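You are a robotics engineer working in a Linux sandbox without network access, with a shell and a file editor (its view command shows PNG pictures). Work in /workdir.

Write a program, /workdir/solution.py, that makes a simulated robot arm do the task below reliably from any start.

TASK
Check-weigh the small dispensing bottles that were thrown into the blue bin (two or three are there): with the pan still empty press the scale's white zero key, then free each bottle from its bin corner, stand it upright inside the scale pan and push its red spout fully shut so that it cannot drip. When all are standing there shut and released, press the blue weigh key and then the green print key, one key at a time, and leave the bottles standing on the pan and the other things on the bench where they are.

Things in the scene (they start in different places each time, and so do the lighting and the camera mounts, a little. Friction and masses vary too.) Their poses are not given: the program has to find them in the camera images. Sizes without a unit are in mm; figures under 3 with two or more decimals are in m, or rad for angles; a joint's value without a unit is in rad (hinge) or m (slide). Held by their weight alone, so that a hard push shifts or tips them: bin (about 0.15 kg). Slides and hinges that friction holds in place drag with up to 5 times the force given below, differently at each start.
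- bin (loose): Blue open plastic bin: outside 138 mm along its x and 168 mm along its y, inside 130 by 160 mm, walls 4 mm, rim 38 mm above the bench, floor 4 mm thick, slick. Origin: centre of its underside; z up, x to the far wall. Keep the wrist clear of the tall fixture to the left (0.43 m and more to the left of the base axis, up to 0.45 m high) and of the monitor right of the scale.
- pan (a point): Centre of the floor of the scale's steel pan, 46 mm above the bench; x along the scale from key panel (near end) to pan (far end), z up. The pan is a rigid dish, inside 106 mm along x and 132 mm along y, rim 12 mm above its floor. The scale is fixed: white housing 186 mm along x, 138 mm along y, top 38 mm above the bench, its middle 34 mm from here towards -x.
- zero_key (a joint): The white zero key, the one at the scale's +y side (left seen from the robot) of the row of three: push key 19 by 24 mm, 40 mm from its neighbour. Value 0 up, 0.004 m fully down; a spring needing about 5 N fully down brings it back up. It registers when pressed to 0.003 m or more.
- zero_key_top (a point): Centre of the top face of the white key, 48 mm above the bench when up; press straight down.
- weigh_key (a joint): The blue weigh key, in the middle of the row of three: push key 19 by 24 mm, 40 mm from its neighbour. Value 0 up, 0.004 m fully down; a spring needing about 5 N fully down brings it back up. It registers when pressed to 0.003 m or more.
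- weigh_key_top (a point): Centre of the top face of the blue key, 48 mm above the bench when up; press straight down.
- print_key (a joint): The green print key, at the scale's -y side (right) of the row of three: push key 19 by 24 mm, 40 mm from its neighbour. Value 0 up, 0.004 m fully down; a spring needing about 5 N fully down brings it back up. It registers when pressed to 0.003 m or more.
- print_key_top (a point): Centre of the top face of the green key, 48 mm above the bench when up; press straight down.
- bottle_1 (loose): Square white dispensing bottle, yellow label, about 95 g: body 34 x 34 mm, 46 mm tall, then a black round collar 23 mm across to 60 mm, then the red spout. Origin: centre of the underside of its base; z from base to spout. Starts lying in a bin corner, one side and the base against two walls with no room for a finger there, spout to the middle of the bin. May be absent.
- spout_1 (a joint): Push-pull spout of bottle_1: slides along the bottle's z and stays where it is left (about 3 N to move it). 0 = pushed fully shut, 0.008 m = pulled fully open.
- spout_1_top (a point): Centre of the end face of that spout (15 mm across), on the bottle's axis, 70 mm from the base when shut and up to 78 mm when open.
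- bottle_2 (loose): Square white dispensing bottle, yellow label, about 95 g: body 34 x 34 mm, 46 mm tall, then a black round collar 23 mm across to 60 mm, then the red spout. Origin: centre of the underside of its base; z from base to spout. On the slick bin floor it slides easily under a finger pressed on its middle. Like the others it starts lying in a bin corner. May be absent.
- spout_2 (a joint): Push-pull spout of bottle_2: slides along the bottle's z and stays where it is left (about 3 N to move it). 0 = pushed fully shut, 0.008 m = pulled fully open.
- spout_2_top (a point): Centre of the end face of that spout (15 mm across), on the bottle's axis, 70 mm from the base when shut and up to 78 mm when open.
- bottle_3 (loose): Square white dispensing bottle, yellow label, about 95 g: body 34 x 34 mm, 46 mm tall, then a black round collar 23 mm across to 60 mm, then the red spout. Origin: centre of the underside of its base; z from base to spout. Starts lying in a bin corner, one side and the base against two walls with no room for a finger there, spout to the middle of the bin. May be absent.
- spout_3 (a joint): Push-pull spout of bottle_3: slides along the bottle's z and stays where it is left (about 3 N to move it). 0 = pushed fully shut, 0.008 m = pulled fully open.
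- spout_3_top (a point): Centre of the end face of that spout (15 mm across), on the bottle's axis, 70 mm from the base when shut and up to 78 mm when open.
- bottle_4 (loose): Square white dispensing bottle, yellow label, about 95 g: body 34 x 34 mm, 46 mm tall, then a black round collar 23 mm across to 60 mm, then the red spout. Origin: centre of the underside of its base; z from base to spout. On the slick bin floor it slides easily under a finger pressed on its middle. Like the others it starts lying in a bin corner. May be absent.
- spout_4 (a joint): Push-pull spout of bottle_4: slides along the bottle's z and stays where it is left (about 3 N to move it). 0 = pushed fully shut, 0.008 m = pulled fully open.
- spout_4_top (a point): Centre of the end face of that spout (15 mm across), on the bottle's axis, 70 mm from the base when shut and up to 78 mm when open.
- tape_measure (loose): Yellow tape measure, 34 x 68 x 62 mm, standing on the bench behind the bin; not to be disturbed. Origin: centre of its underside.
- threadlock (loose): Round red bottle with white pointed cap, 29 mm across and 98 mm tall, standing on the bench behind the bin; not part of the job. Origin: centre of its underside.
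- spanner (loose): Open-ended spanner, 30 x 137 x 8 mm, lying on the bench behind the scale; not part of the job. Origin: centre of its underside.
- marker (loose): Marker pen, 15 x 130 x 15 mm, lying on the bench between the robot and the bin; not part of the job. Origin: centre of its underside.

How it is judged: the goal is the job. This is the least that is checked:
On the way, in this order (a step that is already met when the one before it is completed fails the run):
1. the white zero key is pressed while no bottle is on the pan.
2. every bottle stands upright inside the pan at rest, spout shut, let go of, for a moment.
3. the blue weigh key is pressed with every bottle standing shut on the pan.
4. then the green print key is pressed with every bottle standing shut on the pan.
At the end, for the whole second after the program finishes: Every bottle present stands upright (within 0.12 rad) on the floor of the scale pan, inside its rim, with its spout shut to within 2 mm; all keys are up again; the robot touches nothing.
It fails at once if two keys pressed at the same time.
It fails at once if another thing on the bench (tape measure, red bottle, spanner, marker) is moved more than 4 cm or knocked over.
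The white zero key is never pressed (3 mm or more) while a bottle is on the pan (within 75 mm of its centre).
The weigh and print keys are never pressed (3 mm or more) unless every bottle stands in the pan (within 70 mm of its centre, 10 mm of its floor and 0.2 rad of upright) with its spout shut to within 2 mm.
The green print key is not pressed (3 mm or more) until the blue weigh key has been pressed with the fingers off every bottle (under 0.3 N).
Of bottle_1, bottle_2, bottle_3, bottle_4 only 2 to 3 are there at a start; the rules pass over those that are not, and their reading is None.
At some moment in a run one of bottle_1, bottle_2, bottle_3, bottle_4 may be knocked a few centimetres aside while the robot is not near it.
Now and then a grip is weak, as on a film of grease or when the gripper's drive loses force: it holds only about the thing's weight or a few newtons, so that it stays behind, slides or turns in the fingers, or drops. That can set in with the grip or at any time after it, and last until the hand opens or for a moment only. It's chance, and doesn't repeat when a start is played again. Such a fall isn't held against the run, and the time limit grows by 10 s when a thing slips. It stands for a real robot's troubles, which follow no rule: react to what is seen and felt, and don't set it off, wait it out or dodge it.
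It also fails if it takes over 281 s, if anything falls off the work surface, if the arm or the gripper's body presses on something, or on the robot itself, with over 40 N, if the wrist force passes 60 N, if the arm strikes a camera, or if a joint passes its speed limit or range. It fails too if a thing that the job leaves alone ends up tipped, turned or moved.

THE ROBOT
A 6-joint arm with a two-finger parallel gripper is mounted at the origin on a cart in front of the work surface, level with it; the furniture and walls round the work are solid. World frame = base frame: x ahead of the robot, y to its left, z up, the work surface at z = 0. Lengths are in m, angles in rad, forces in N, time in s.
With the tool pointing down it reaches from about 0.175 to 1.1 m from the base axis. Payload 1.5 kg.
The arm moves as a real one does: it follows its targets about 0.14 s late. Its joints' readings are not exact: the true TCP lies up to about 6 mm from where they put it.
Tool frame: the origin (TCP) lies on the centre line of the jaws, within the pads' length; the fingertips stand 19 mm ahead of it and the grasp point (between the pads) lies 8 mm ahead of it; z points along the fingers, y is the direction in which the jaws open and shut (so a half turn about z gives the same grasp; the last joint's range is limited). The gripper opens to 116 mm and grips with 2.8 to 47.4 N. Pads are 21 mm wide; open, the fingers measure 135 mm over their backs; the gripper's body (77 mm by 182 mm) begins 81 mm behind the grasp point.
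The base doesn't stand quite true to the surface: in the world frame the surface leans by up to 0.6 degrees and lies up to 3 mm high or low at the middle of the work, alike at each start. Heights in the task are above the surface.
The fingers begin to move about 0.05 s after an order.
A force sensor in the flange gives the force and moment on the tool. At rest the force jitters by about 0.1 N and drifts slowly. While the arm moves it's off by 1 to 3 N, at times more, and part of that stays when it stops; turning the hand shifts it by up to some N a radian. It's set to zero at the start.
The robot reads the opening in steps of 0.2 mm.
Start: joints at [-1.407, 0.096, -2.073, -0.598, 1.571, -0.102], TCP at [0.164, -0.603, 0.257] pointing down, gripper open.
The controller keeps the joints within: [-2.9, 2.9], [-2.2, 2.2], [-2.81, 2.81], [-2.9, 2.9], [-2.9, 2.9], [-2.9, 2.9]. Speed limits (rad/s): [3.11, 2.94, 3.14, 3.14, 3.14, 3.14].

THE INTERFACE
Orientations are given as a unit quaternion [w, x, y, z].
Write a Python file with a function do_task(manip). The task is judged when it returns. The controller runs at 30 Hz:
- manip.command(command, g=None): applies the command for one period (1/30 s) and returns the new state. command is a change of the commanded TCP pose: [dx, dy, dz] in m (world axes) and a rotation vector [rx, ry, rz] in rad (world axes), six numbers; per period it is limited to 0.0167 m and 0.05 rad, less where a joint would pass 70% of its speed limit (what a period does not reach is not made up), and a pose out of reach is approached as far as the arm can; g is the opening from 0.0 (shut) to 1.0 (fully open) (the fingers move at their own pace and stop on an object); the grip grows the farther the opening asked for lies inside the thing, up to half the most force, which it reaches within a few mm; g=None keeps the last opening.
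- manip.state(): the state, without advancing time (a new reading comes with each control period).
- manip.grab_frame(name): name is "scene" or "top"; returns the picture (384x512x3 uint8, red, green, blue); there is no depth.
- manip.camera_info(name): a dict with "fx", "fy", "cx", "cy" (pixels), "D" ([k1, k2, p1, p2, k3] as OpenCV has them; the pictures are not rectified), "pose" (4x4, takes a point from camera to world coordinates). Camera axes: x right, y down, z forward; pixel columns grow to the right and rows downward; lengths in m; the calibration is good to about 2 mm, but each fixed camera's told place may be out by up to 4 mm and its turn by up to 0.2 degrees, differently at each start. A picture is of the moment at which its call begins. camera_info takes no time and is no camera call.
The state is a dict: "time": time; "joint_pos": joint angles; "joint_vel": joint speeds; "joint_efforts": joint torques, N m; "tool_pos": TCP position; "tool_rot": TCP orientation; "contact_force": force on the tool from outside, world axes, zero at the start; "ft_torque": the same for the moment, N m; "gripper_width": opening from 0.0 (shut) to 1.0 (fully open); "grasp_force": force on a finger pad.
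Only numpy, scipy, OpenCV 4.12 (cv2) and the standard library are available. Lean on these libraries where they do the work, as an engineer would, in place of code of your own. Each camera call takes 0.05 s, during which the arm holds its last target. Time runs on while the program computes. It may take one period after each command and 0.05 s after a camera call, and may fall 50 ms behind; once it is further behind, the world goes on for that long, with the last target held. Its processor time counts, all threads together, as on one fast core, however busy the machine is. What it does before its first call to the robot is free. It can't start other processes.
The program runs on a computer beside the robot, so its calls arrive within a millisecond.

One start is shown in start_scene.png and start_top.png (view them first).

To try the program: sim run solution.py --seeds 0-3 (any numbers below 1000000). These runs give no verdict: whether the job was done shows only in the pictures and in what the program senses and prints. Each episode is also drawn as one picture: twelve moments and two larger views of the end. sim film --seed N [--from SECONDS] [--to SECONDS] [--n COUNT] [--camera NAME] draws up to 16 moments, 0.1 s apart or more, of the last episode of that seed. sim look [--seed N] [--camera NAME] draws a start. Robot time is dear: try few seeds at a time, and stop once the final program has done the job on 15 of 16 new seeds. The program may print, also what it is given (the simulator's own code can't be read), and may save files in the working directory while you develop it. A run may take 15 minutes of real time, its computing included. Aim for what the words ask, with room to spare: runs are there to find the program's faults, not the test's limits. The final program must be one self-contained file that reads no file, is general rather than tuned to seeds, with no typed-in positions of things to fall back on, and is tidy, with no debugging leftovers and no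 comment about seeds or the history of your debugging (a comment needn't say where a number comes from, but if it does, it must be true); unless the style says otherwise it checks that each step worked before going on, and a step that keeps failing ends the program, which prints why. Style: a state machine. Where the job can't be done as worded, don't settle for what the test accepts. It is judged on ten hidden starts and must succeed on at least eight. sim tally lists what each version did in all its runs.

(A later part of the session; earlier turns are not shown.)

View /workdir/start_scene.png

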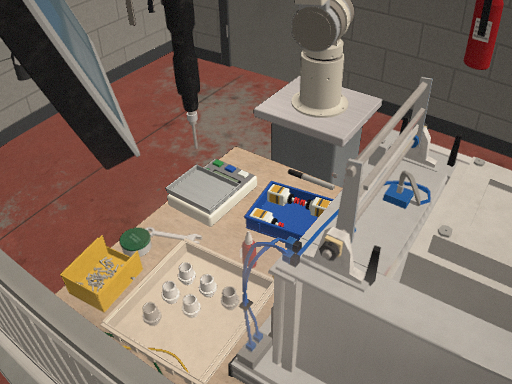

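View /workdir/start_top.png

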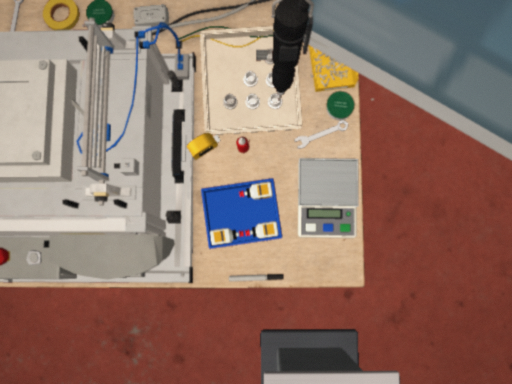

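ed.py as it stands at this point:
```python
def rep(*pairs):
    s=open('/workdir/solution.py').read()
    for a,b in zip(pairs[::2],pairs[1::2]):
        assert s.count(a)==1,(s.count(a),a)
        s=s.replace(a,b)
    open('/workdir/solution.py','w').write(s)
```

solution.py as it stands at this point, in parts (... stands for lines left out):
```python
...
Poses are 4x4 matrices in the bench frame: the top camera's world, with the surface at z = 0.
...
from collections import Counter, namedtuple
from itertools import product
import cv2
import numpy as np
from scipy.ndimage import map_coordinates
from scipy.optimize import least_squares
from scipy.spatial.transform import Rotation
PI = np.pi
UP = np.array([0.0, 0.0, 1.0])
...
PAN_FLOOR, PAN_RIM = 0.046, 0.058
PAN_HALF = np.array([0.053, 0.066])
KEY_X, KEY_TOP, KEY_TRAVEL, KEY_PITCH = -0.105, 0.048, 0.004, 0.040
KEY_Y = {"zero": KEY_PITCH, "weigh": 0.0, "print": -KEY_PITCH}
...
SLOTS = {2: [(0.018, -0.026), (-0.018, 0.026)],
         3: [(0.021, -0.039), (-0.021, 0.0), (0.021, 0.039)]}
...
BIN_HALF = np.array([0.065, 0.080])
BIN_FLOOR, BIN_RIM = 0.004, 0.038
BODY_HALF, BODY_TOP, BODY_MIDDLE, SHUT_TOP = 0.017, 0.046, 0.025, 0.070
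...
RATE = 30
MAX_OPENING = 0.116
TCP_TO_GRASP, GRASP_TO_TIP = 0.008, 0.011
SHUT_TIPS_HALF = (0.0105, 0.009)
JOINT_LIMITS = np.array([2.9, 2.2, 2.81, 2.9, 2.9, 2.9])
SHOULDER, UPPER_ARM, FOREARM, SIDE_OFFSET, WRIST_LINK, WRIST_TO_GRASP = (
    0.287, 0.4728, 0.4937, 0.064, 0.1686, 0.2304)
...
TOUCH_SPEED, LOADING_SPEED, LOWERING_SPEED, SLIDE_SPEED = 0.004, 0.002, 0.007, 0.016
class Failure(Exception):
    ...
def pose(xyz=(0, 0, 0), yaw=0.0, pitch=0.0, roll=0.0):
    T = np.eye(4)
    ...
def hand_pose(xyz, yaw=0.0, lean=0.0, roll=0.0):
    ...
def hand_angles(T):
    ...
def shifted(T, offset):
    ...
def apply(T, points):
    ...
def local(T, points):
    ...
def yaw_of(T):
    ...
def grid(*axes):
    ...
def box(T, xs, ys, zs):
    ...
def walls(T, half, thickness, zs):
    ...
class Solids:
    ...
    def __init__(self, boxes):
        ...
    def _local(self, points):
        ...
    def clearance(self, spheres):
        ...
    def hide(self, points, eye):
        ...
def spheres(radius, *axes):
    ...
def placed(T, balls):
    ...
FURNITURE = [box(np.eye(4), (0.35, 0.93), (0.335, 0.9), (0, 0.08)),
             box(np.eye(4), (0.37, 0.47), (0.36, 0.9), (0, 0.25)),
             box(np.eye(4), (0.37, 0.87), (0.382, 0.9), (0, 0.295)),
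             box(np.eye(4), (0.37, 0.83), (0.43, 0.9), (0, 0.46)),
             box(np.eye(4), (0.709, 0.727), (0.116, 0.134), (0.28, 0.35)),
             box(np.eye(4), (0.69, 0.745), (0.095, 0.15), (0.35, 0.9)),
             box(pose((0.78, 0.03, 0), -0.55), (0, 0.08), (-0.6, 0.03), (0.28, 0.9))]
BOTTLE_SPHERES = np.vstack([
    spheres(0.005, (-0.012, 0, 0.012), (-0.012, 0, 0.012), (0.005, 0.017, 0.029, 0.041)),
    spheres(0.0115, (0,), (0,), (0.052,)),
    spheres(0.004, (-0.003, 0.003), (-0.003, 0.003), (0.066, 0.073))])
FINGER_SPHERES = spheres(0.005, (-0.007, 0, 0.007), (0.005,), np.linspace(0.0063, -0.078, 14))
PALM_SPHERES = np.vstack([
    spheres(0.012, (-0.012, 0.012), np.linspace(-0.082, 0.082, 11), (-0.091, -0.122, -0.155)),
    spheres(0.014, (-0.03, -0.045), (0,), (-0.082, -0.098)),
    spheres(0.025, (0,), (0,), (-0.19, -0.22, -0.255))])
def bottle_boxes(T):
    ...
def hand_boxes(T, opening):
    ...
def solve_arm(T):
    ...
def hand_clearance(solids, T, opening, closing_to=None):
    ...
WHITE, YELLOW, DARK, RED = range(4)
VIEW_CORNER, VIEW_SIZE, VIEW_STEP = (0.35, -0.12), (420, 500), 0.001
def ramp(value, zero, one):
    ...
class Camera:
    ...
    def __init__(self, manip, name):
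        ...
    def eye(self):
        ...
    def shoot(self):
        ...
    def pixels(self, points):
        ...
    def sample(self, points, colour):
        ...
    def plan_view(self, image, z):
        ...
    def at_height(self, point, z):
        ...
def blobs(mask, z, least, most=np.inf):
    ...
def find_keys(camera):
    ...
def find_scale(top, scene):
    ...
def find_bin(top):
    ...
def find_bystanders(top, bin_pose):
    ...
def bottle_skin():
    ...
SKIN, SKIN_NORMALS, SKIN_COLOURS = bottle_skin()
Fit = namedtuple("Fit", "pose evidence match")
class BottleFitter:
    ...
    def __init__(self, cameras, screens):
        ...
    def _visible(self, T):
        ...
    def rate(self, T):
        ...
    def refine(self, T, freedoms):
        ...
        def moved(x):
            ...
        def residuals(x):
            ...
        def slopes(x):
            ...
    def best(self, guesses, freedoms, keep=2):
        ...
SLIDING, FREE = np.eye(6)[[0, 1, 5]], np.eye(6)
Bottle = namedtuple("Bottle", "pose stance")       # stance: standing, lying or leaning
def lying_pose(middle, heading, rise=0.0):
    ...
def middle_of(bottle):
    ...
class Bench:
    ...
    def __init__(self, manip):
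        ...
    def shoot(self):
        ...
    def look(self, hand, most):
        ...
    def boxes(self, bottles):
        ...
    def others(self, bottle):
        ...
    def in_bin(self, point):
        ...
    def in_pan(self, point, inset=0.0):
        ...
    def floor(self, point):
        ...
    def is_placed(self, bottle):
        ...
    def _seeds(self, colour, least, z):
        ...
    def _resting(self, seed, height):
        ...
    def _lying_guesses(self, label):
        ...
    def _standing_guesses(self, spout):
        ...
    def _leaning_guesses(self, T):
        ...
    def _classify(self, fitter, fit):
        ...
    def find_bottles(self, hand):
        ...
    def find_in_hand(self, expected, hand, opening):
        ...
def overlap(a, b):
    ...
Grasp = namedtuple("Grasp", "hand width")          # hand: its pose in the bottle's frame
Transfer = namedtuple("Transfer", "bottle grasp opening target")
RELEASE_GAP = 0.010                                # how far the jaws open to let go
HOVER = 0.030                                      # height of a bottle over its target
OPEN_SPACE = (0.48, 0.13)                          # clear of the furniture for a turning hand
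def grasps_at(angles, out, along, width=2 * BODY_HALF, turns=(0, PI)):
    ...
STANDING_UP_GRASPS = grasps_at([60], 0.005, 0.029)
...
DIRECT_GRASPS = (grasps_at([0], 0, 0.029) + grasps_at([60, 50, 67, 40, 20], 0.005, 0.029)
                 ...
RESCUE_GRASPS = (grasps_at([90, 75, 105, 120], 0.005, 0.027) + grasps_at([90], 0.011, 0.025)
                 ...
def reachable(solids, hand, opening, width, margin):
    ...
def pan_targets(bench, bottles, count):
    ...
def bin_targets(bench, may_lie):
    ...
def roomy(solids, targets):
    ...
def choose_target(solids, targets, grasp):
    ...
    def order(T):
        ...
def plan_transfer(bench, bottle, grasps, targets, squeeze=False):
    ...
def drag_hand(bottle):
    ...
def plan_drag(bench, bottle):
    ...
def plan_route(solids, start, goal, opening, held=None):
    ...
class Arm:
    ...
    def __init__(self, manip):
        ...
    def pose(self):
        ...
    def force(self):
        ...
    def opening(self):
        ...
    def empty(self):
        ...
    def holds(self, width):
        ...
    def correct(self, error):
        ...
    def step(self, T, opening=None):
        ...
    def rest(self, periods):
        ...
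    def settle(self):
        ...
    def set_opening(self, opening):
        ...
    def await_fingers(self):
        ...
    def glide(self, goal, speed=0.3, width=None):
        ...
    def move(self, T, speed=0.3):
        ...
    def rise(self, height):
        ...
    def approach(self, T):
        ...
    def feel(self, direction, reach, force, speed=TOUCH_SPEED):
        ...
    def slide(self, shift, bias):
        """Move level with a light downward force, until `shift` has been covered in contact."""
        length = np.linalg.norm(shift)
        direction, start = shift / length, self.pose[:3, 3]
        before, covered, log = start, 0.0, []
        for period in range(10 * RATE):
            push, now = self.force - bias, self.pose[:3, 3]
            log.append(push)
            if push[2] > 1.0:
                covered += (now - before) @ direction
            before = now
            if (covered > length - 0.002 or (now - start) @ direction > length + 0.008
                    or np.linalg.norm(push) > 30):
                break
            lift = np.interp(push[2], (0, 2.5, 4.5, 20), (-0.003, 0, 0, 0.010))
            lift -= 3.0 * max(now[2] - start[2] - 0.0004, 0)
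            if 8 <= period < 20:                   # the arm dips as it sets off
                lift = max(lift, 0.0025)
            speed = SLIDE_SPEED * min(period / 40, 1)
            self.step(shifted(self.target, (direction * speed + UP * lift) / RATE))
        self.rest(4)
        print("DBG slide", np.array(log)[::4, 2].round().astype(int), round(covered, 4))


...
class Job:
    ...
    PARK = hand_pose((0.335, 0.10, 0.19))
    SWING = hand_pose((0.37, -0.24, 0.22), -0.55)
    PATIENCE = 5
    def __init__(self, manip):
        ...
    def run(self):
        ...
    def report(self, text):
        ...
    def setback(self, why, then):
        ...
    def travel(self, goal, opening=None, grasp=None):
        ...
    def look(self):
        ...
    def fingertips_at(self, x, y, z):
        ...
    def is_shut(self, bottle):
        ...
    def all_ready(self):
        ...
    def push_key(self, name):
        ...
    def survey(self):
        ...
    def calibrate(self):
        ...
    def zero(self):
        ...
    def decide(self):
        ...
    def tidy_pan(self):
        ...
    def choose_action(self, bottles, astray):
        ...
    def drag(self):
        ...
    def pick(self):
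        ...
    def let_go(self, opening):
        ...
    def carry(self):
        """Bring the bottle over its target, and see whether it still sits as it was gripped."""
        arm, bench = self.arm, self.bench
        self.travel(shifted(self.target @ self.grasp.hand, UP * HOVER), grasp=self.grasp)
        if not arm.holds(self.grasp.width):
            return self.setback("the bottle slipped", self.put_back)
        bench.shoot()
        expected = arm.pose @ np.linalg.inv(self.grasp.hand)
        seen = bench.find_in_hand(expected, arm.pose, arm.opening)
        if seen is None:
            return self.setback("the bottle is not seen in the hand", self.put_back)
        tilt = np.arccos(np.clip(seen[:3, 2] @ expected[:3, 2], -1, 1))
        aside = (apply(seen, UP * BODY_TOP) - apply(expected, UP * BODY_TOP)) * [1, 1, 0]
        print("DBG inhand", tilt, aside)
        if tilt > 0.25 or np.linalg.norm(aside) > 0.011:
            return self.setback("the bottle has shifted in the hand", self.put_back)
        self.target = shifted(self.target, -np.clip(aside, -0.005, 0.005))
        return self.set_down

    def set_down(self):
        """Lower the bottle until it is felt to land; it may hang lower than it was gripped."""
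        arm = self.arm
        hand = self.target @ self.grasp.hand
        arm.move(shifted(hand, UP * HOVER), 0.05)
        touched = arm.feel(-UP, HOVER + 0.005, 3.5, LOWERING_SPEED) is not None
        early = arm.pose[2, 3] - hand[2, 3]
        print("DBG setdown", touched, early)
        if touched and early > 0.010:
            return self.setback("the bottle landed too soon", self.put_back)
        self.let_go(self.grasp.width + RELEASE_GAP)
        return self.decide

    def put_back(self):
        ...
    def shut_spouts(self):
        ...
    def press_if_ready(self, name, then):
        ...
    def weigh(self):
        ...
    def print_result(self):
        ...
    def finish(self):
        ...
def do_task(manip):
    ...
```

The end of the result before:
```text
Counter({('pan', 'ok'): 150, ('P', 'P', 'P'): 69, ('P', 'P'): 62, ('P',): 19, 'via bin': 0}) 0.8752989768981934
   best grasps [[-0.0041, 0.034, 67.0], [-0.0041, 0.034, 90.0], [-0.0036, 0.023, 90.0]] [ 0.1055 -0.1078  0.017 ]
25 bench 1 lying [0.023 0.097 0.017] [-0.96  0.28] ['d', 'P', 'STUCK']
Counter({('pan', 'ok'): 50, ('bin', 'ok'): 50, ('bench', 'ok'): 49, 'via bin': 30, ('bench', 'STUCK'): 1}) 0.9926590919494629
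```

```bash
cd /workdir; python3 mk.py "{74072:(4,.075,.05,.5),17893:(2,.055,.05,.5),14968:(1,.06,.0352,.04),2921:(3,.1,.05,.5)}"; (sim run dev.py --seeds 1-2;  sim run dev.py --seeds 5-6) | grep -v -E "decide|DBG key|DBG grip|DBG drag|DBG slide|DBG spout|DBG error|survey|calibrate|zero"; sim tally | tail -2
```

```text
seed 1: ran (224.15 s, 6.05 s of it while the program computed)
  peaks (forces smoothed over 0.04 s; joint_speed as a share of its limit): {'wrist_N': 22.72, 'joint_speed': 0.53}
  printed:
    REC 74072
       see [516. 243.] 0.134 [('ly', (-48, -55, 21), 1.71), ('ly', (46, -55, 21), 1.7), ('ly', (-48, 54, 21), -1.46)]
       0.7 s  3 bottles
       see [516. 243.] 0.133 [('ly', (-48, -55, 21), 1.72), ('ly', (46, -55, 21), 1.71), ('ly', (-48, 54, 21), -1.47)]
      27.9 s  drag
      6  4] 0.0344
       see [516. 243.] 0.13 [('ly', (-48, -55, 21), 1.72), ('ly', (46, -55, 21), 1.7), ('ly', (-10, 53, 21), -1.44)]
      39.8 s  pick
      47.3 s  carry
      47.6 s  setback: the bottle slipped
      47.6 s  put_back
       see [515. 245.] 0.132 [('ly', (-47, -55, 21), 1.72), ('ly', (46, -55, 21), 1.69), ('ly', (-14, 55, 21), -1.45)]
      51.7 s  pick
      59.2 s  carry
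    DBG inhand 0.0865536182921136 [-0.0002  0.0004 -0.    ]
      62.4 s  set_down
    DBG setdown True 0.0016704092997146258
       see [515. 245.] 0.132 [('ly', (-48, -55, 21), 1.72), ('st', (20, -40, 71), 0.0), ('ly', (46, -56, 21), 1.69)]
      73.5 s  drag
      5] 0.0283
       see [515. 245.] 0.132 [('ly', (-18, -47, 21), 1.72), ('st', (20, -40, 71), 0.0), ('ly', (46, -56, 21), 1.69)]
      85.4 s  pick
      92.6 s  carry
    DBG inhand 0.06118378661481831 [0.001  0.0004 0.    ]
      99.2 s  set_down
    DBG setdown True -0.001996645023878807
       see [515. 245.] 0.132 [('st', (-22, -2, 71), 0.0), ('st', (20, -40, 71), 0.0), ('ly', (46, -56, 21), 1.69)]
     110.1 s  drag
      3  5  5] 0.0292
       see [515. 245.] 0.132 [('ly', (11, -51, 21), 1.7), ('st', (-22, -2, 71), 0.0), ('st', (20, -40, 71), 0.0)]
     122.0 s  pick
     129.2 s  carry
    INJECT 134.4 4 0.075 0.05 [0.5811 0.0736 0.1504]
     135.1 s  setback: the bottle slipped
     135.1 s  put_back
       see [515. 245.] 0.132 [('st', (20, -40, 71), 0.0), ('ly', (-29, 31, 63), 3.12), ('st', (-22, -2, 71), 0.0)]
     139.8 s  pick
     152.3 s  carry
    DBG inhand 0.0006812705385977533 [ 0.0003 -0.0017  0.    ]
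     154.9 s  set_down
    DBG setdown True -0.0015745750141075258
       see [515. 245.] 0.132 [('st', (-22, -2, 71), 0.0), ('ly', (-2, -2, 21), -1.46), ('st', (20, -40, 71), 0.0)]
     163.9 s  pick
     171.4 s  carry
    DBG inhand 0.10904635742873582 [-0.0005 -0.0026 -0.    ]
     175.2 s  set_down
    DBG setdown True 0.0015028827542437895
       see [515. 245.] 0.132 [('st', (20, -40, 71), 0.0), ('st', (21, 40, 71), 0.0), ('st', (-22, -2, 71), 0.0)]
     185.5 s  shut_spouts
     208.2 s  weigh
       see [515. 245.] 0.132 [('st', (21, 40, 71), 0.0), ('st', (21, -40, 71), 0.0), ('st', (-22, -2, 71), 0.0)]
     215.1 s  print_result
       see [515. 245.] 0.132 [('st', (21, 40, 71), 0.0), ('st', (21, -40, 71), 0.0), ('st', (-22, -2, 71), 0.0)]
     220.6 s  finish
       see [515. 245.] 0.132 [('st', (21, 40, 71), 0.0), ('st', (21, -40, 71), 0.0), ('st', (-22, -2, 71), 0.0)]
     222.7 s  done
seed 2: ran (196.5 s, 5.13 s of it while the program computed)
  peaks (forces smoothed over 0.04 s; joint_speed as a share of its limit): {'wrist_N': 22.11, 'joint_speed': 0.53}
  printed:
    REC 17893
       see [500. 213.] -0.123 [('ly', (-47, -56, 21), 1.46), ('ly', (-47, 53, 21), -1.74), ('ly', (47, -55, 21), 1.46)]
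       0.6 s  3 bottles
       see [500. 213.] -0.123 [('ly', (-47, -56, 21), 1.46), ('ly', (-47, 53, 21), -1.73), ('ly', (47, -55, 21), 1.46)]
      26.9 s  drag
       see [500. 213.] -0.124 [('ly', (-47, -56, 21), 1.46), ('ly', (-12, 52, 21), -1.7), ('ly', (47, -55, 21), 1.46)]
      38.4 s  pick
      45.6 s  carry
      45.9 s  setback: the bottle slipped
      45.9 s  put_back
       see [500. 213.] -0.124 [('ly', (-47, -56, 21), 1.46), ('ly', (-19, 48, 21), -1.79), ('ly', (47, -55, 21), 1.46)]
      49.7 s  pick
      56.9 s  carry
    INJECT 58.7 2 0.055 0.05 [0.5678 0.0545 0.1257]
      59.5 s  setback: the bottle slipped
      59.5 s  put_back
       see [499. 214.] -0.142 [('ly', (-48, -49, 21), 1.44), ('st', (0, 15, 71), 0.0), ('ly', (47, -55, 21), 1.46)]
      64.2 s  pick
      76.0 s  carry
    DBG inhand 0.038499534862327135 [-0.0003  0.001  -0.    ]
      77.3 s  set_down
    DBG setdown True 5.142594313924109e-05
       see [499. 214.] -0.142 [('ly', (-48, -49, 21), 1.44), ('st', (22, -41, 71), 0.0), ('ly', (47, -55, 21), 1.46)]
      86.8 s  drag
       see [499. 214.] -0.142 [('ly', (-20, -48, 21), 1.43), ('st', (22, -41, 71), 0.0), ('ly', (47, -55, 21), 1.46)]
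      98.2 s  pick
     105.9 s  carry
    DBG inhand 0.0635151953357841 [ 0.0003 -0.0028  0.    ]
     112.6 s  set_down
    DBG setdown True -0.00315518878051832
       see [499. 214.] -0.142 [('st', (-22, 0, 71), 0.0), ('st', (22, -41, 71), 0.0), ('ly', (47, -55, 21), 1.46)]
     123.7 s  drag
      4  5  6] 0.0298
       see [499. 214.] -0.142 [('ly', (14, -47, 21), 1.44), ('st', (-22, 0, 71), 0.0), ('st', (22, -41, 71), 0.0)]
     135.3 s  pick
     142.8 s  carry
    DBG inhand 0.05850274686338729 [ 0.0002 -0.0026  0.    ]
     149.3 s  set_down
    DBG setdown True -0.00197946265595543
       see [499. 214.] -0.142 [('st', (20, 38, 71), 0.0), ('st', (22, -41, 71), 0.0), ('st', (-22, 0, 71), 0.0)]
     160.1 s  shut_spouts
     180.4 s  weigh
       see [499. 214.] -0.142 [('st', (20, 39, 71), 0.0), ('st', (22, -40, 71), 0.0), ('st', (-22, 0, 71), 0.0)]
     187.4 s  print_result
       see [499. 214.] -0.142 [('st', (20, 39, 71), 0.0), ('st', (22, -40, 71), 0.0), ('st', (-22, 0, 71), 0.0)]
     192.9 s  finish
       see [499. 214.] -0.142 [('st', (20, 39, 71), 0.0), ('st', (22, -40, 71), 0.0), ('st', (-22, 0, 71), 0.0)]
     194.9 s  done
seed 1 drawn, picture: /workdir/pics/film_32_1.png
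seed 2 drawn, picture: /workdir/pics/film_32_2.png
2 run
seed 5: ran (201.14 s, 5.41 s of it while the program computed)
  peaks (forces smoothed over 0.04 s; joint_speed as a share of its limit): {'wrist_N': 22.53, 'joint_speed': 0.51}
  printed:
    REC 14968
       see [543. 232.] -0.068 [('ly', (-47, -54, 21), 1.52), ('ly', (47, 55, 21), -1.64), ('ly', (-47, 54, 21), -1.65)]
       0.7 s  3 bottles
       see [543. 232.] -0.067 [('ly', (-47, -54, 21), 1.52), ('ly', (47, 55, 21), -1.64), ('ly', (-47, 54, 21), -1.65)]
      28.3 s  drag
       see [543. 233.] -0.069 [('ly', (-7, -54, 21), 1.51), ('ly', (47, 55, 21), -1.64), ('ly', (-47, 54, 21), -1.64)]
      39.7 s  pick
      47.2 s  carry
    INJECT 51.5 1 0.06 0.0352 [0.555  0.0551 0.1186]
    DBG inhand 0.050260798896444456 [-0.0064 -0.0052  0.    ]
      52.8 s  set_down
    DBG setdown True 0.028880325871869256
      53.6 s  setback: the bottle landed too soon
      53.6 s  put_back
       see [543. 232.] -0.068 [('ly', (8, -14, 21), -2.52), ('ly', (47, 55, 21), -1.65), ('ly', (-47, 54, 21), -1.64)]
      74.1 s  pick
      81.2 s  carry
    DBG inhand 0.03183309224389349 [-0.0012  0.0004  0.    ]
      85.1 s  set_down
    DBG setdown True 0.0010876875660673635
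       see [543. 232.] -0.068 [('st', (24, -40, 71), 0.0), ('ly', (47, 55, 21), -1.64), ('ly', (-47, 54, 21), -1.64)]
      96.3 s  drag
       see [544. 233.] -0.074 [('st', (24, -40, 71), 0.0), ('ly', (47, 55, 21), -1.64), ('ly', (-19, 49, 21), -1.65)]
     107.0 s  pick
     114.3 s  carry
    DBG inhand 0.003336119165062884 [ 0.0006 -0.0015 -0.    ]
     117.9 s  set_down
    DBG setdown True 0.0014681355995488643
       see [544. 233.] -0.074 [('st', (-21, 0, 71), 0.0), ('st', (24, -40, 71), 0.0), ('ly', (47, 55, 21), -1.64)]
     128.3 s  drag
      3  4  5] 0.0297
       see [544. 233.] -0.074 [('st', (-21, 0, 71), 0.0), ('st', (24, -40, 71), 0.0), ('ly', (12, 50, 21), -1.65)]
     139.9 s  pick
     147.2 s  carry
    DBG inhand 0.21196436020382672 [-0.0003 -0.0043  0.    ]
     151.0 s  set_down
    DBG setdown True 0.0017675660857209424
       see [544. 233.] -0.074 [('st', (22, 43, 71), 0.0), ('st', (24, -40, 71), 0.0), ('st', (-22, 0, 71), 0.0)]
     161.1 s  shut_spouts
     185.2 s  weigh
       see [544. 233.] -0.074 [('st', (23, 43, 71), 0.0), ('st', (24, -40, 71), 0.0), ('st', (-20, 0, 71), 0.0)]
     192.2 s  print_result
       see [544. 233.] -0.074 [('st', (23, 43, 71), 0.0), ('st', (24, -40, 71), 0.0), ('st', (-20, 0, 71), 0.0)]
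     197.6 s  finish
       see [544. 233.] -0.074 [('st', (23, 43, 71), 0.0), ('st', (24, -40, 71), 0.0), ('st', (-20, 0, 71), 0.0)]
     199.5 s  done
seed 6: ran (209.09 s, 5.39 s of it while the program computed)
  peaks (forces smoothed over 0.04 s; joint_speed as a share of its limit): {'wrist_N': 22.48, 'joint_speed': 0.51}
  printed:
    REC 2921
       see [478. 210.] -0.057 [('ly', (48, -54, 21), 1.53), ('ly', (48, 54, 21), -1.62), ('ly', (-48, 54, 21), -1.64)]
       0.7 s  3 bottles
       see [478. 211.] -0.049 [('ly', (48, -54, 21), 1.53), ('ly', (48, 55, 21), -1.61), ('ly', (-47, 55, 21), -1.64)]
      28.3 s  drag
      3  4  5] 0.0291
       see [478. 211.] -0.049 [('ly', (12, -55, 21), 1.54), ('ly', (48, 55, 21), -1.61), ('ly', (-47, 55, 21), -1.64)]
      40.3 s  pick
      47.7 s  carry
    DBG inhand 0.07383744143808747 [ 0.0005 -0.0002  0.    ]
      53.9 s  set_down
    DBG setdown True -0.00212041968119972
       see [478. 211.] -0.049 [('st', (22, -40, 71), 0.0), ('ly', (-47, 55, 21), -1.65), ('ly', (48, 55, 21), -1.61)]
      65.4 s  drag
       see [478. 211.] -0.053 [('st', (22, -40, 71), 0.0), ('ly', (-16, 50, 21), -1.63), ('ly', (48, 55, 21), -1.62)]
      76.8 s  pick
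      84.2 s  carry
    DBG inhand 0.002445668662111687 [ 0.0002 -0.0023 -0.    ]
      87.7 s  set_down
    DBG setdown True 0.001099104841474699
       see [478. 211.] -0.053 [('st', (-22, 0, 71), 0.0), ('st', (22, -40, 71), 0.0), ('ly', (48, 55, 21), -1.62)]
      98.2 s  drag
      4  4  5] 0.0315
       see [477. 211.] -0.044 [('st', (-22, 0, 71), 0.0), ('ly', (13, 50, 21), -1.64), ('st', (22, -40, 71), 0.0)]
     109.7 s  pick
     117.0 s  carry
    INJECT 119.1 3 0.1 0.05 [0.5556 0.0972 0.1506]
     120.2 s  setback: the bottle is not seen in the hand
     120.2 s  put_back
       see [477. 211.] -0.044 [('ly', (17, 19, 63), -1.64), ('st', (23, -49, 71), 0.0), ('st', (-22, 0, 71), 0.0)]
     124.8 s  pick
     137.2 s  carry
    DBG inhand 0.1452708288302201 [-0.0012 -0.0002 -0.    ]
     140.6 s  set_down
    DBG setdown True 0.008663476562226248
       see [477. 211.] -0.045 [('ly', (1, 2, 21), -1.62), ('st', (-22, 0, 71), 0.0), ('st', (23, -49, 71), 0.0)]
     148.4 s  pick
     155.7 s  carry
    DBG inhand 0.02151445283613768 [-0.0001 -0.0029 -0.    ]
     159.5 s  set_down
    DBG setdown True 0.0017398347498135541
       see [477. 211.] -0.045 [('st', (22, 39, 71), 0.0), ('st', (23, -49, 71), 0.0), ('st', (-22, 0, 71), 0.0)]
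     169.6 s  shut_spouts
     193.1 s  weigh
       see [478. 211.] -0.045 [('st', (25, -48, 71), 0.0), ('st', (23, 40, 71), 0.0), ('st', (-22, 0, 71), 0.0)]
     200.1 s  print_result
       see [478. 211.] -0.045 [('st', (25, -48, 71), 0.0), ('st', (23, 40, 71), 0.0), ('st', (-22, 0, 71), 0.0)]
     205.6 s  finish
       see [477. 211.] -0.044 [('st', (25, -48, 71), 0.0), ('st', (23, 40, 71), 0.0), ('st', (-22, 0, 71), 0.0)]
     207.6 s  done
seed 5 drawn, picture: /workdir/pics/film_34_5.png
seed 6 drawn, picture: /workdir/pics/film_34_6.png
2 run
version 12, dev.py: 4 runs, on seeds 1-2,5-6; peak wrist force 23 N, highest fall 41 mm, largest shift of a thing to be left alone 3 mm
The program as it stands hasn't run.
```

```bash
cd /workdir; sed -i '/print(.DBG/d' solution.py; python3 - <<'E'
from ed import rep
rep("before, covered, log = start, 0.0, []","before, covered = start, 0.0","            log.append(push)\n","","tilt > 0.25","tilt > 0.3",
"""        early = arm.pose[2, 3] - hand[2, 3]
        if touched and early > 0.010:""","""        if touched and arm.pose[2, 3] - hand[2, 3] > 0.010:""")
E
awk 'length>100{print FILENAME": "FNR}' solution.py; sed -n '335,1000p' solution.py
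```

```text
solution.py: 530
solution.py: 991
solution.py: 1020
        R = pose(yaw=side * PI / 2)[:3, :3]
        for y, (z, height, colour) in product(np.arange(-0.015, 0.016, 0.006), rows):
            patches.append((R @ [BODY_HALF, y, z], R[:, 0] * 6 * height,
                            colour if abs(y) < 0.012 else WHITE))
        for y in (-0.007, 0.003, 0.013):
            patches.append((R @ [0.0145, y, BODY_TOP + 0.001], UP * 50, WHITE))
    for angle in np.arange(12) * PI / 6:
        out = np.array([np.cos(angle), np.sin(angle), 0])
        patches += [(out * 0.0115 + UP * z, out * 24, DARK) for z in (0.0545, 0.058)]
        patches += [(out * 0.007 + UP * z, out * 24, RED) for z in (0.068, 0.071)]
        patches += [(out * 0.0098 + UP * 0.060, UP * 20, DARK),
                    (out * 0.005 + UP * 0.073, UP * 24, RED)]
    return [np.array(column) for column in zip(*patches)]


SKIN, SKIN_NORMALS, SKIN_COLOURS = bottle_skin()
Fit = namedtuple("Fit", "pose evidence match")


class BottleFitter:
    """Fits the coloured model of a bottle to both pictures, allowing for what hides it."""

    def __init__(self, cameras, screens):
        self.cameras, self.screens = cameras, screens

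    def _visible(self, T):
        points, normals = apply(T, SKIN), SKIN_NORMALS @ T[:3, :3].T
        core = [box(T, (-r, r), (-r, r), (0, top))
                for r, top in ((BODY_HALF - 0.001, BODY_TOP), (0.008, 0.059), (0.0045, 0.072))]
        screens = Solids(self.screens + core)
        for camera in self.cameras:
            sight = camera.eye - T[:3, 3]
            area = normals @ sight / np.linalg.norm(sight)
            index = np.flatnonzero(area > 0.25 * np.linalg.norm(normals, axis=1))
            index = index[~screens.hide(points[index] + 0.0005 * sight, camera.eye)]
            yield camera, index, area[index]

    def rate(self, T):
        """Evidence: the area that agrees less the area that does not (white can only count
        against, as the surroundings are pale too).  Match: the share of colour that agrees."""
        evidence = agreed = total = 0.0
        for camera, index, area in self._visible(T):
            seen = camera.sample(apply(T, SKIN[index]), SKIN_COLOURS[index])
            coloured = SKIN_COLOURS[index] != WHITE
            evidence += area @ np.where(coloured, 2 * seen - 0.8, 0.5 * (seen - 1))
            agreed += area @ (seen * coloured)
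            total += area @ coloured
        return Fit(T, evidence, agreed / max(total, 1.0))

    def refine(self, T, freedoms):
        """Best fit near T.  Each row of `freedoms` is a shift and a turn in bench axes."""
        views = list(self._visible(T))
        middle = apply(T, UP * BODY_MIDDLE)
        steps = freedoms * [0.001, 0.001, 0.001, 0.03, 0.03, 0.03]

        def moved(x):
            twist = x @ steps
            turn = np.eye(4)
            turn[:3, :3] = cv2.Rodrigues(twist[3:])[0]
            return shifted(turn @ shifted(T, -middle), middle + twist[:3])

        def residuals(x):
            points = apply(moved(x), SKIN)
            return np.concatenate([0.15 * x] + [
                np.sqrt(area) * (1 - camera.sample(points[index], SKIN_COLOURS[index]))
                for camera, index, area in views])

        def slopes(x):
            return np.transpose([residuals(x + d) - residuals(x - d)
                                 for d in 0.5 * np.eye(len(x))])

        best = least_squares(residuals, np.zeros(len(steps)), slopes, ftol=2e-3, max_nfev=12)
        return self.rate(moved(best.x))

    def best(self, guesses, freedoms, keep=2):
        rated = sorted(map(self.rate, guesses), key=lambda fit: -fit.evidence)[:keep]
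        fit = max((self.refine(f.pose, freedoms) for f in rated), key=lambda f: f.evidence)
        return self.refine(fit.pose, freedoms)


SLIDING, FREE = np.eye(6)[[0, 1, 5]], np.eye(6)
Bottle = namedtuple("Bottle", "pose stance")       # stance: standing, lying or leaning


def lying_pose(middle, heading, rise=0.0):
    """A bottle on its side with the spout towards `heading`, raised by the angle `rise`."""
    return pose(middle, heading, PI / 2 - rise) @ pose(-BODY_MIDDLE * UP)


def middle_of(bottle):
    return apply(bottle.pose, UP * BODY_MIDDLE)


class Bench:
    """What is known of the bench: scale, bin, bystanders and bottles."""

    def __init__(self, manip):
        self.top, self.scene = self.cameras = Camera(manip, "top"), Camera(manip, "scene")
        self.shoot()
        self.scale = find_scale(self.top, self.scene)
        self.shoot()
        self.bin = find_bin(self.top)
        if self.bin is None:
            raise Failure("the bin is not seen")
        self.bystanders = find_bystanders(self.top, self.bin)
        self.bottles = []
        self.snags = []                            # boxes where a finger met the unexpected
        self.find_bottles([])

    def shoot(self):
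        for camera in self.cameras:
            camera.shoot()

    def look(self, hand, most):
        """Update the bin and the bottles; `hand` is the boxes of the hand, which may hide some."""
        self.shoot()
        seen = find_bin(self.top)
        if seen is not None:
            self.bin = seen
        self.find_bottles(hand)
        del self.bottles[most:]

    def boxes(self, bottles):
        keys = box(self.scale, (KEY_X - 0.01, KEY_X + 0.01), (-0.053, 0.053), (0, KEY_TOP))
        return (FURNITURE + self.bystanders + [b for x in bottles for b in bottle_boxes(x.pose)]
                + walls(self.bin, BIN_HALF, 0.004, (0, BIN_RIM))
                + walls(self.scale, PAN_HALF, 0.003, (0.038, PAN_RIM))
                + [keys, box(self.scale, (-0.127, 0.059), (-0.069, 0.069), (0, 0.038)),
                   box(self.scale, (-0.053, 0.053), (-0.066, 0.066), (0, PAN_FLOOR)),
                   box(self.bin, (-0.065, 0.065), (-0.08, 0.08), (-0.02, BIN_FLOOR)),
                   box(np.eye(4), (0.3, 1.2), (-0.1, 0.9), (-0.1, 0))])

    def others(self, bottle):
        return [other for other in self.bottles if other is not bottle]

    def in_bin(self, point):
        return np.all(np.abs(local(self.bin, point)[:2]) < BIN_HALF)

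    def in_pan(self, point, inset=0.0):
        return np.all(np.abs(local(self.scale, point)[:2]) < PAN_HALF - inset)

    def floor(self, point):
        if self.in_pan(point):
            return PAN_FLOOR
        x, y, _ = local(self.scale, point)
        if -0.127 < x < 0 and abs(y) < 0.069:
            return 0.043
        return BIN_FLOOR if self.in_bin(point) else 0.0

    def is_placed(self, bottle):
        return bottle.stance == "standing" and self.in_pan(bottle.pose[:3, 3], BODY_HALF - 0.004)

    def _seeds(self, colour, least, z):
        """Patches of a colour in the top view that do not belong to a bystander."""
        centres = blobs(self.top.plan_view(self.top.colours[colour], z) > 0.6, z, least, 900)
        away = Solids(FURNITURE + self.bystanders)
        return [c for c in centres if away.clearance(np.r_[c, 0][None]) > 0.002]

    def _resting(self, seed, height):
        """Where a seed is if it lies `height` above whatever floor is under it."""
        return self.top.at_height(seed, self.floor(seed) + height)

    def _lying_guesses(self, label):
        middle = self._resting(label, 2 * BODY_HALF) - UP * BODY_HALF
        return [lying_pose(middle, a) @ pose(UP * 0.007) for a in np.arange(20) * PI / 10]

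    def _standing_guesses(self, spout):
        base = self._resting(spout, 0.072) - UP * 0.072
        return [pose(base, yaw_of(self.scale) + a) for a in np.arange(5) * PI / 10]

    def _leaning_guesses(self, T):
        middle, heading = apply(T, UP * BODY_MIDDLE), np.arctan2(T[1, 2], T[0, 2])
        return [lying_pose(self.top.at_height(middle, z), heading, rise) @ pose(yaw=roll)
                for z, rise, roll in product(np.arange(0.025, 0.08, 0.013),
                                             (-0.5, 0, 0.45, 0.9), (-0.45, 0, 0.45))]

    def _classify(self, fitter, fit):
        """Keep a flat rest pose unless a free fit explains the pictures clearly better."""
        standing = fit.pose[2, 2] > 0.9
        fixed = Solids(self.boxes([]))
        sunk = fixed.clearance(placed(fit.pose, BOTTLE_SPHERES)) < -0.004
        guesses = [fit.pose]
        if not standing and (sunk or fit.match < 0.7):
            guesses += self._leaning_guesses(fit.pose)
        free = fitter.best(guesses, FREE, 3)
        turned = Rotation.from_matrix(free.pose[:3, :3] @ fit.pose[:3, :3].T).as_rotvec()
        raised = apply(free.pose, UP * BODY_MIDDLE)[2] - apply(fit.pose, UP * BODY_MIDDLE)[2]
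        differs = np.hypot(*turned[:2]) > 0.14 or abs(raised) > 0.007
        possible = fixed.clearance(placed(free.pose, BOTTLE_SPHERES)) > -0.005
        if differs and (sunk or (possible and free.evidence > 1.25 * fit.evidence + 50)):
            return Bottle(free.pose, "leaning"), free
        return Bottle(fit.pose, "standing" if standing else "lying"), fit

    def find_bottles(self, hand):
        fitter = BottleFitter(self.cameras, self.boxes([]) + hand)
        fits = [fitter.best(self._lying_guesses(s), SLIDING) for s in self._seeds(YELLOW, 130, 0.05)]
        fits += [fitter.best(self._standing_guesses(s), SLIDING, 1)
                 for s in self._seeds(RED, 40, 0.1)]
        rough = []
        for fit in sorted(fits, key=lambda f: -f.evidence):
            bottle = Bottle(fit.pose, None)
            if fit.match > 0.3 and not any(overlap(bottle, other) for other in rough):
                rough.append(bottle)
        self.bottles = []
        for bottle in rough:
            rest = [other for other in rough if other is not bottle]
            fitter = BottleFitter(self.cameras, self.boxes(rest) + hand)
            bottle, fit = self._classify(fitter, fitter.refine(bottle.pose, SLIDING))
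            if fit.match > 0.5 and not any(overlap(bottle, other) for other in self.bottles):
                self.bottles.append(bottle)

    def find_in_hand(self, expected, hand, opening):
        """Pose of the held bottle, which may have slid or turned between the pads, or None."""
        fitter = BottleFitter(self.cameras, self.boxes(self.bottles) + hand_boxes(hand, opening))
        freedoms = np.vstack([np.eye(6)[:3], np.r_[0, 0, 0, hand[:3, 1]]])
        fit = fitter.best([expected], freedoms)
        held = np.linalg.inv(hand) @ expected
        turned = fitter.best([shifted(hand @ pose(pitch=turn) @ held, -UP * sag) for turn, sag
                              in product(np.arange(-12, 12) * PI / 12, (0, 0.012))], freedoms, 3)
        if turned.evidence > 1.3 * fit.evidence + 60:
            fit = turned
        return fit.pose if fit.match > 0.5 else None


def overlap(a, b):
    """Whether two fits claim the same body or the same spout."""
    marks = np.outer([BODY_MIDDLE, 0.071], UP)
    apart = np.linalg.norm((apply(a.pose, marks) - apply(b.pose, marks))[:, :2], axis=1)
    return apart[0] < 0.02 or apart[1] < 0.008


# ---------------------------------------------------------------------------------- planning

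Grasp = namedtuple("Grasp", "hand width")          # hand: its pose in the bottle's frame
Transfer = namedtuple("Transfer", "bottle grasp opening target")
RELEASE_GAP = 0.010                                # how far the jaws open to let go
HOVER = 0.030                                      # height of a bottle over its target
OPEN_SPACE = (0.48, 0.13)                          # clear of the furniture for a turning hand


def grasps_at(angles, out, along, width=2 * BODY_HALF, turns=(0, PI)):
    """Grasps from all four sides with the fingers at each angle (degrees) to the bottle's axis,
    the grasp point `out` from the axis towards the hand and `along` it from the base."""
    return [Grasp(pose(yaw=side * PI / 2) @ hand_pose((out, 0, along), 0, angle) @ pose(yaw=turn),
                  width)
            for angle, turn, side in product(np.radians(angles), turns, range(4))]


# A lying bottle taken with the hand leaning 30 degrees stands when it leans 60 the other way.
STANDING_UP_GRASPS = grasps_at([60], 0.005, 0.029)
# Grasps that can end with the bottle upright: deep, shallow, and from above by the collar.
DIRECT_GRASPS = (grasps_at([0], 0, 0.029) + grasps_at([60, 50, 67, 40, 20], 0.005, 0.029)
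                 + grasps_at([60, 50], 0.013, 0.029) + grasps_at([0], 0, 0.061, 0.023, (0, PI / 4)))
# Grasps for a bottle that has fallen somewhere tight: by the body, the collar, or end to end.
RESCUE_GRASPS = (grasps_at([90, 75, 105, 120], 0.005, 0.027) + grasps_at([90], 0.011, 0.025)
                 + grasps_at([90], 0.011, 0.012) + grasps_at([90], 0.008, 0.060, 0.023)
                 + grasps_at([90], 0.002, 0.037, 0.076, (PI / 2, -PI / 2)))


def reachable(solids, hand, opening, width, margin):
    """Whether the hand can come straight down to a pose and work its fingers there."""
    return (hand_clearance(solids, hand, opening, width) > margin
            and all(hand_clearance(solids, shifted(hand, UP * height), opening) > margin
                    for height in (0.02, 0.04, 0.06, 0.095)))


def pan_targets(bench, bottles, count):
    """Upright poses in the pan, best first: the next free slot, then places further from it."""
    taken = [local(bench.scale, b.pose[:3, 3])[:2] for b in bottles if bench.is_placed(b)]
    slots = np.array(SLOTS[count])
    free = [s for s in slots if all(np.abs(s - t).max() > 0.025 for t in taken)]
    slot = free[0] if free else slots[-1]
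    places = np.vstack([slot, grid(np.linspace(-0.028, 0.028, 5), np.linspace(-0.041, 0.041, 7))])
    places = places[np.argsort(np.linalg.norm(places - slot, axis=1))]
    return [bench.scale @ pose(np.r_[xy, PAN_FLOOR], side * PI / 2)
            for xy in places for side in range(4)]


def bin_targets(bench, may_lie):
    """Upright and lying poses in the bin, from which a fresh attempt can start."""
    places = grid((0, -0.02, 0.02), (0, -0.025, 0.025, -0.045, 0.045))
    upright = [pose(np.r_[xy, BIN_FLOOR], side * PI / 2) for xy in places for side in range(4)]
    lying = [lying_pose(np.r_[xy, BIN_FLOOR + BODY_HALF], heading) @ pose(yaw=side * PI / 2)
             for xy in places for heading in (-PI / 2, PI / 2) for side in range(4)]
    return [bench.bin @ T for T in upright + (lying if may_lie else [])]


def roomy(solids, targets):
    return [T for T in targets
            if solids.clearance(placed(shifted(T, UP * 0.006), BOTTLE_SPHERES)) > 0.004]


def choose_target(solids, targets, grasp):
    """The first target at which the hand can let go, by preference with the wrist to the left."""
    def order(T):
        return (T @ grasp.hand)[1, 2] > -0.1 and (T @ grasp.hand)[2, 2] > -0.99

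    for T in sorted(targets, key=order):
        if reachable(solids, T @ grasp.hand, grasp.width + RELEASE_GAP, grasp.width, 0.002):
            return T
    return None


def plan_transfer(bench, bottle, grasps, targets, squeeze=False):
    """The first grasp with room round it (very little, if `squeeze`) that suits a target."""
< truncated lines 309-325 >
...P * (BODY_HALF + GRASP_TO_TIP), yaw)


def plan_drag(bench, bottle):
    """The level shift that best makes room for the fingers, as (merit, bottle, shift).
    The bottle must not rub on anything on the way, or it would take the bin along."""
    solids = Solids(bench.boxes(bench.others(bottle)))
    body = placed(shifted(bottle.pose, UP * 0.005), BOTTLE_SPHERES)
    obstacles = [Solids(bench.boxes([]))] + [Solids(bottle_boxes(other.pose))
                                             for other in bench.others(bottle)]
    least = np.minimum([o.clearance(body) for o in obstacles], 0.005) - 0.0003
    least[0] = min(least[0], 0.002)
    hands = [bottle.pose @ g.hand for g in STANDING_UP_GRASPS]
    hands = [hand for hand in hands if hand[2, 2] < -0.7]
    width, plans = 2 * BODY_HALF, []
    for angle in yaw_of(bench.bin) + np.arange(48) * PI / 24:
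        tightest = 0.003
        for length in np.arange(1, 14) * 0.006:
            shift = length * np.array([np.cos(angle), np.sin(angle), 0])
            room = np.array([o.clearance(body + np.r_[shift, 0]) for o in obstacles])
            if np.any(room < least):
                break
            if length < 0.015:
                continue
            tightest, gap = min(tightest, room.min()), 0.0
            for wider in (0.020, 0.030, 0.040):
                if not any(hand_clearance(solids, shifted(hand, shift), width + wider, width)
                           > 0.003 for hand in hands):
                    break
                gap = wider
            if gap:
                endways = abs(shift @ bottle.pose[:3, 2])
                plans.append((gap + tightest - 0.6 * length - 0.3 * endways, bottle, shift))
            if gap == wider == 0.040:
                break
    return max(plans, key=lambda plan: plan[0], default=None)


def plan_route(solids, start, goal, opening, held=None):
    """Waypoints (as hand_angles) up from start, across at the lowest clear height, to goal.
    A hand that leans far does its turning about the vertical while it points down."""
    a, b = hand_angles(start), hand_angles(goal)
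    steep, flat = sorted((a, b), key=lambda end: abs(end[4]))
    turns = [np.r_[xy, 0, flat[3], 0, 0] for xy in (steep[:2], OPEN_SPACE)]
    if abs(a[3] - b[3]) < 1.0 or abs(flat[4]) < 0.7:
        turns.insert(0, None)
    routes = []
    for turn, height in product(turns, (0.0, 0.115, 0.14, 0.17, 0.2)):
        lift, hover = a.copy(), b.copy()
        lift[2], hover[2] = max(a[2], height), max(b[2], height)
        way = [lift, hover]
        if turn is not None:
            way.insert(1, turn + np.r_[0, 0, max(lift[2], hover[2]), 0, 0, 0])
        gap = 1.0
        for p, q in zip(way, way[1:]):
            for x in np.linspace(p, q, 14)[1:]:
                T = hand_pose(x[:3], *x[3:])
                gap = min(gap, hand_clearance(solids, T, opening))
                if held is not None:
                    gap = min(gap, solids.clearance(placed(T @ held, BOTTLE_SPHERES)))
        routes.append((gap, way + [b]))
        if gap > min(0.014, hand_clearance(solids, goal, opening) - 0.001):
            return way + [b]
    gap, way = max(routes, key=lambda route: route[0])
    if gap < 0:
        raise Failure("there is no clear way for the hand")
    return way


# ------------------------------------------------------------------------------------- robot

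class Arm:
    """Motion of the hand in the bench frame."""

    def __init__(self, manip):
        self.manip = manip
        self.offset = np.zeros(3)                  # robot's coordinates minus the bench's
        self.state = manip.state()
        self.target = self.pose

    @property
    def pose(self):
        T = np.eye(4)
        T[:3, :3] = Rotation.from_quat(self.state["tool_rot"], scalar_first=True).as_matrix()
        T[:3, 3] = self.state["tool_pos"] + TCP_TO_GRASP * T[:3, 2] - self.offset
        return T

    @property
    def force(self):
        return np.array(self.state["contact_force"])

    @property
    def opening(self):
        return self.state["gripper_width"] * MAX_OPENING

    @property
    def empty(self):
        return self.opening < 0.013

    def holds(self, width):
        return abs(self.opening - width) < 0.004

    def correct(self, error):
        """Take account of having found things at `error` from where they were expected."""
        self.offset += error
        self.target = shifted(self.target, -error)

    def step(self, T, opening=None):
        old, new = (apply(X, -TCP_TO_GRASP * UP) for X in (self.target, T))
        turn = Rotation.from_matrix(T[:3, :3] @ self.target[:3, :3].T).as_rotvec()
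        self.state = self.manip.command(np.r_[new - old, turn],
                                        None if opening is None else opening / MAX_OPENING)
        self.target = T

    def rest(self, periods):
        """Hold still; returns the mean force."""
        forces = []
        for _ in range(periods):
            self.step(self.target)
            forces.append(self.force)
        return np.mean(forces, 0)

    def settle(self):
        """Wait in free air until the arm is still; make up for any command it fell short of."""
        self.rest(6)
        for _ in range(20):
            if np.abs(self.state["joint_vel"]).max() < 0.008:
                break
            self.rest(1)
        goal = self.target
        if np.abs(self.pose - goal)[:3, 3].max() > 0.004 or np.abs(self.pose - goal).max() > 0.02:
            self.target = self.pose
            self.move(goal)
            self.rest(8)

    def set_opening(self, opening):
        self.step(self.target, opening)

    def await_fingers(self):
        widths = []
        while len(widths) < 6 or (np.ptp(widths[-4:]) > 0.0003 and len(widths) < 75):
            self.rest(1)
            widths.append(self.opening)

    def glide(self, goal, speed=0.3, width=None):
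        """Move smoothly to a goal given as hand_angles; stop if a held `width` changes."""
        start = hand_angles(self.target)
        span = goal - start
        joints = [solve_arm(hand_pose(x[:3], *x[3:]))[0] for x in np.linspace(start, goal, 7)]
        distance, turn = np.linalg.norm(span[:3]), np.linalg.norm(span[3:])
        if distance < 0.0002 and turn < 0.001:
            return
        seconds = max(1.5 * distance / speed, 1.5 * turn / 1.4, 2.8 * distance ** 0.5,
                      1.5 * 6 * np.abs(np.diff(joints, axis=0)).max() / 1.8)
        for u in np.linspace(0, 1, int(seconds * RATE) + 2)[1:]:
            if width and not self.holds(width):
                return
            x = start + span * u * u * (3 - 2 * u)
            self.step(hand_pose(x[:3], *x[3:]))

    def move(self, T, speed=0.3):
        self.glide(hand_angles(T), speed)

    def rise(self, height):
        self.move(shifted(self.target, UP * height), 0.07)

    def approach(self, T):
        self.move(T, 0.08)
        self.settle()

    def feel(self, direction, reach, force, speed=TOUCH_SPEED):
        """Creep on until something pushes back with `force`, more slowly from half of it.
        Returns the position there, or None if nothing does within `reach`."""
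        direction, start = np.asarray(direction, float), self.target
        bias = self.rest(3)
        travel = 0.0
        while travel < reach:
            push = bias - self.force
            if push @ direction > force or np.linalg.norm(push) > force + 12:
                self.rest(3)
                return self.pose[:3, 3]
            travel += (speed if push @ direction < force / 2 else LOADING_SPEED) / RATE
            self.step(shifted(start, direction * travel))
        return None

    def slide(self, shift, bias):
        """Move level with a light downward force, until `shift` has been covered in contact."""
        length = np.linalg.norm(shift)
        direction, start = shift / length, self.pose[:3, 3]
        before, covered = start, 0.0
        for period in range(10 * RATE):
            push, now = self.force - bias, self.pose[:3, 3]
            if push[2] > 1.0:
                covered += (now - before) @ direction
            before = now
            if (covered > length - 0.002 or (now - start) @ direction > length + 0.008
                    or np.linalg.norm(push) > 30):
                break
            lift = np.interp(push[2], (0, 2.5, 4.5, 20), (-0.003, 0, 0, 0.010))
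            lift -= 3.0 * max(now[2] - start[2] - 0.0004, 0)
            if 8 <= period < 20:                   # the arm dips as it sets off
                lift = max(lift, 0.0025)
            speed = SLIDE_SPEED * min(period / 40, 1)
            self.step(shifted(self.target, (direction * speed + UP * lift) / RATE))
        self.rest(4)


# ----------------------------------------------------------------------------- state machine

class Job:
    """Each state is a method that does one step, checks it and returns the next state."""

    PARK = hand_pose((0.335, 0.10, 0.19))
    SWING = hand_pose((0.37, -0.24, 0.22), -0.55)
    PATIENCE = 5

    def __init__(self, manip):
        self.manip = manip
        self.arm = Arm(manip)
        self.bench = None
        self.count = 0
        self.setbacks = Counter()
        self.transfer = self.drag_plan = self.grasp = self.target = None
        self.shut = []                             # where the bottles known to be shut stand

    def run(self):
        state = self.survey
        visits = Counter()
        while state is not None:
            self.report(state.__name__)
            visits[state] += 1
            if state in (self.drag, self.pick) and visits[state] > self.count + self.PATIENCE:
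                raise Failure(f"the bottles are still not in the pan after {visits[state] - 1} "
                              f"tries to {state.__name__} one")
            state = state()

    def report(self, text):
        print(f"{self.manip.state()['time']:6.1f} s  {text}")

    def setback(self, why, then):
        self.report("setback: " + why)
        self.setbacks[why] += 1
        if self.setbacks[why] >= self.PATIENCE:
            raise Failure(f"{why}, {self.PATIENCE} times")
        return then

    def travel(self, goal, opening=None, grasp=None):
        """Go round the obstacles to a pose, with a new opening or with a bottle in a grasp."""
        arm = self.arm
        held, width = (np.linalg.inv(grasp.hand), grasp.width) if grasp else (None, None)
        if opening is not None:
            arm.set_opening(opening)
        solids = Solids(self.bench.boxes(self.bench.bottles))
        for waypoint in plan_route(solids, arm.target, goal, max(opening or 0, arm.opening), held):
            arm.glide(waypoint, width=width)
        arm.settle()
        if opening is not None and abs(arm.opening - opening) > 0.002:
            arm.await_fingers()

    def look(self):
        self.bench.look(hand_boxes(self.arm.pose, self.arm.opening), self.count)

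    def fingertips_at(self, x, y, z):
        """Hand pose, square to the scale, with the fingertips at a point of the scale's frame."""
        return self.bench.scale @ hand_pose((x, y, z + GRASP_TO_TIP))

    def is_shut(self, bottle):
        return any(np.linalg.norm(bottle.pose[:3, 3] - place) < 0.006 for place in self.shut)

    def all_ready(self):
        bottles = self.bench.bottles
        return len(bottles) == self.count and all(
            self.bench.is_placed(b) and self.is_shut(b) for b in bottles)

    def push_key(self, name):
        """Press a key to its stop from above; tells whether it stopped at the right depth."""
        self.arm.approach(self.fingertips_at(KEY_X, KEY_Y[name], KEY_TOP + 0.003))
        stop = self.arm.feel(-UP, 0.013, 9.0)
        self.arm.rise(0.03)
        return stop is not None and abs(stop[2] - GRASP_TO_TIP - KEY_TOP + KEY_TRAVEL) < 0.003

    def survey(self):
        """Find everything while the arm is still out of the way."""
        self.bench = Bench(self.manip)
        self.count = len(self.bench.bottles)
        if self.count not in SLOTS:
            return self.setback(f"{self.count} bottles are seen, not two or three", self.survey)
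        self.report(f"{self.count} bottles")
        self.arm.set_opening(0.0)
        self.arm.move(self.SWING, 0.4)
        return self.calibrate

    def calibrate(self):
        """Touch the empty pan's floor and rim to tie the robot's coordinates to the cameras'."""
        arm, scale = self.arm, self.bench.scale
        self.travel(self.fingertips_at(0, 0, PAN_FLOOR + 0.04))
        arm.approach(self.fingertips_at(0, 0, PAN_FLOOR + 0.012))
        stop = arm.feel(-UP, 0.024, 3.5)
        if stop is None:
            arm.rise(0.04)
            return self.setback("the pan's floor was not felt", self.calibrate)
        error = UP * (stop[2] - GRASP_TO_TIP - PAN_FLOOR)
        arm.rise(0.007)
        for axis in (0, 1):
            out, expected = np.eye(3)[axis], PAN_HALF[axis] - SHUT_TIPS_HALF[axis]
            start = out * (expected - 0.015) + UP * (PAN_FLOOR + error[2] + 0.005)
            arm.approach(self.fingertips_at(*start))
            stop = arm.feel(scale[:3, axis], 0.03, 3.5)
            if stop is None:
                arm.rise(0.04)
                return self.setback("the pan's rim was not felt", self.calibrate)
            error += scale[:3, axis] * (local(scale, stop)[axis] - expected)
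        arm.move(shifted(arm.target, UP * 0.002 - scale[:3, 1] * 0.01))
        arm.rise(0.03)
        arm.correct(error)
        return self.zero

    def zero(self):
        self.travel(self.fingertips_at(KEY_X, KEY_Y["zero"], KEY_TOP + 0.03))
        if not self.push_key("zero"):
            return self.setback("the zero key did not go down", self.zero)
        return self.decide

    def decide(self):
        """Look from the parking place and choose what to do next."""
        self.travel(self.PARK)
        self.look()
        bench = self.bench
        todo = sorted((b for b in bench.bottles if not bench.is_placed(b)),
                      key=lambda b: -middle_of(b)[2])
        if not todo:
            if len(bench.bottles) != self.count:
                return self.setback("not every bottle is seen", self.decide)
            return self.weigh if self.all_ready() else self.shut_spouts
        strays = [b for b in todo if b.stance == "leaning" or not bench.in_bin(middle_of(b))]
        return (self.choose_action(strays, True) or self.tidy_pan() or self.choose_action(todo, False)
                or self.setback("no way is found to take hold of a bottle", self.decide))

    def tidy_pan(self):
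        """Move a bottle that stands out of its slot back, to leave room for those to come."""
        bench = self.bench
        standing = [b for b in bench.bottles if bench.is_placed(b)]
        slots = np.array(SLOTS[self.count][:len(standing)])
        for bottle in standing:
            if np.abs(slots - local(bench.scale, bottle.pose[:3, 3])[:2]).max(1).min() > 0.012:
```

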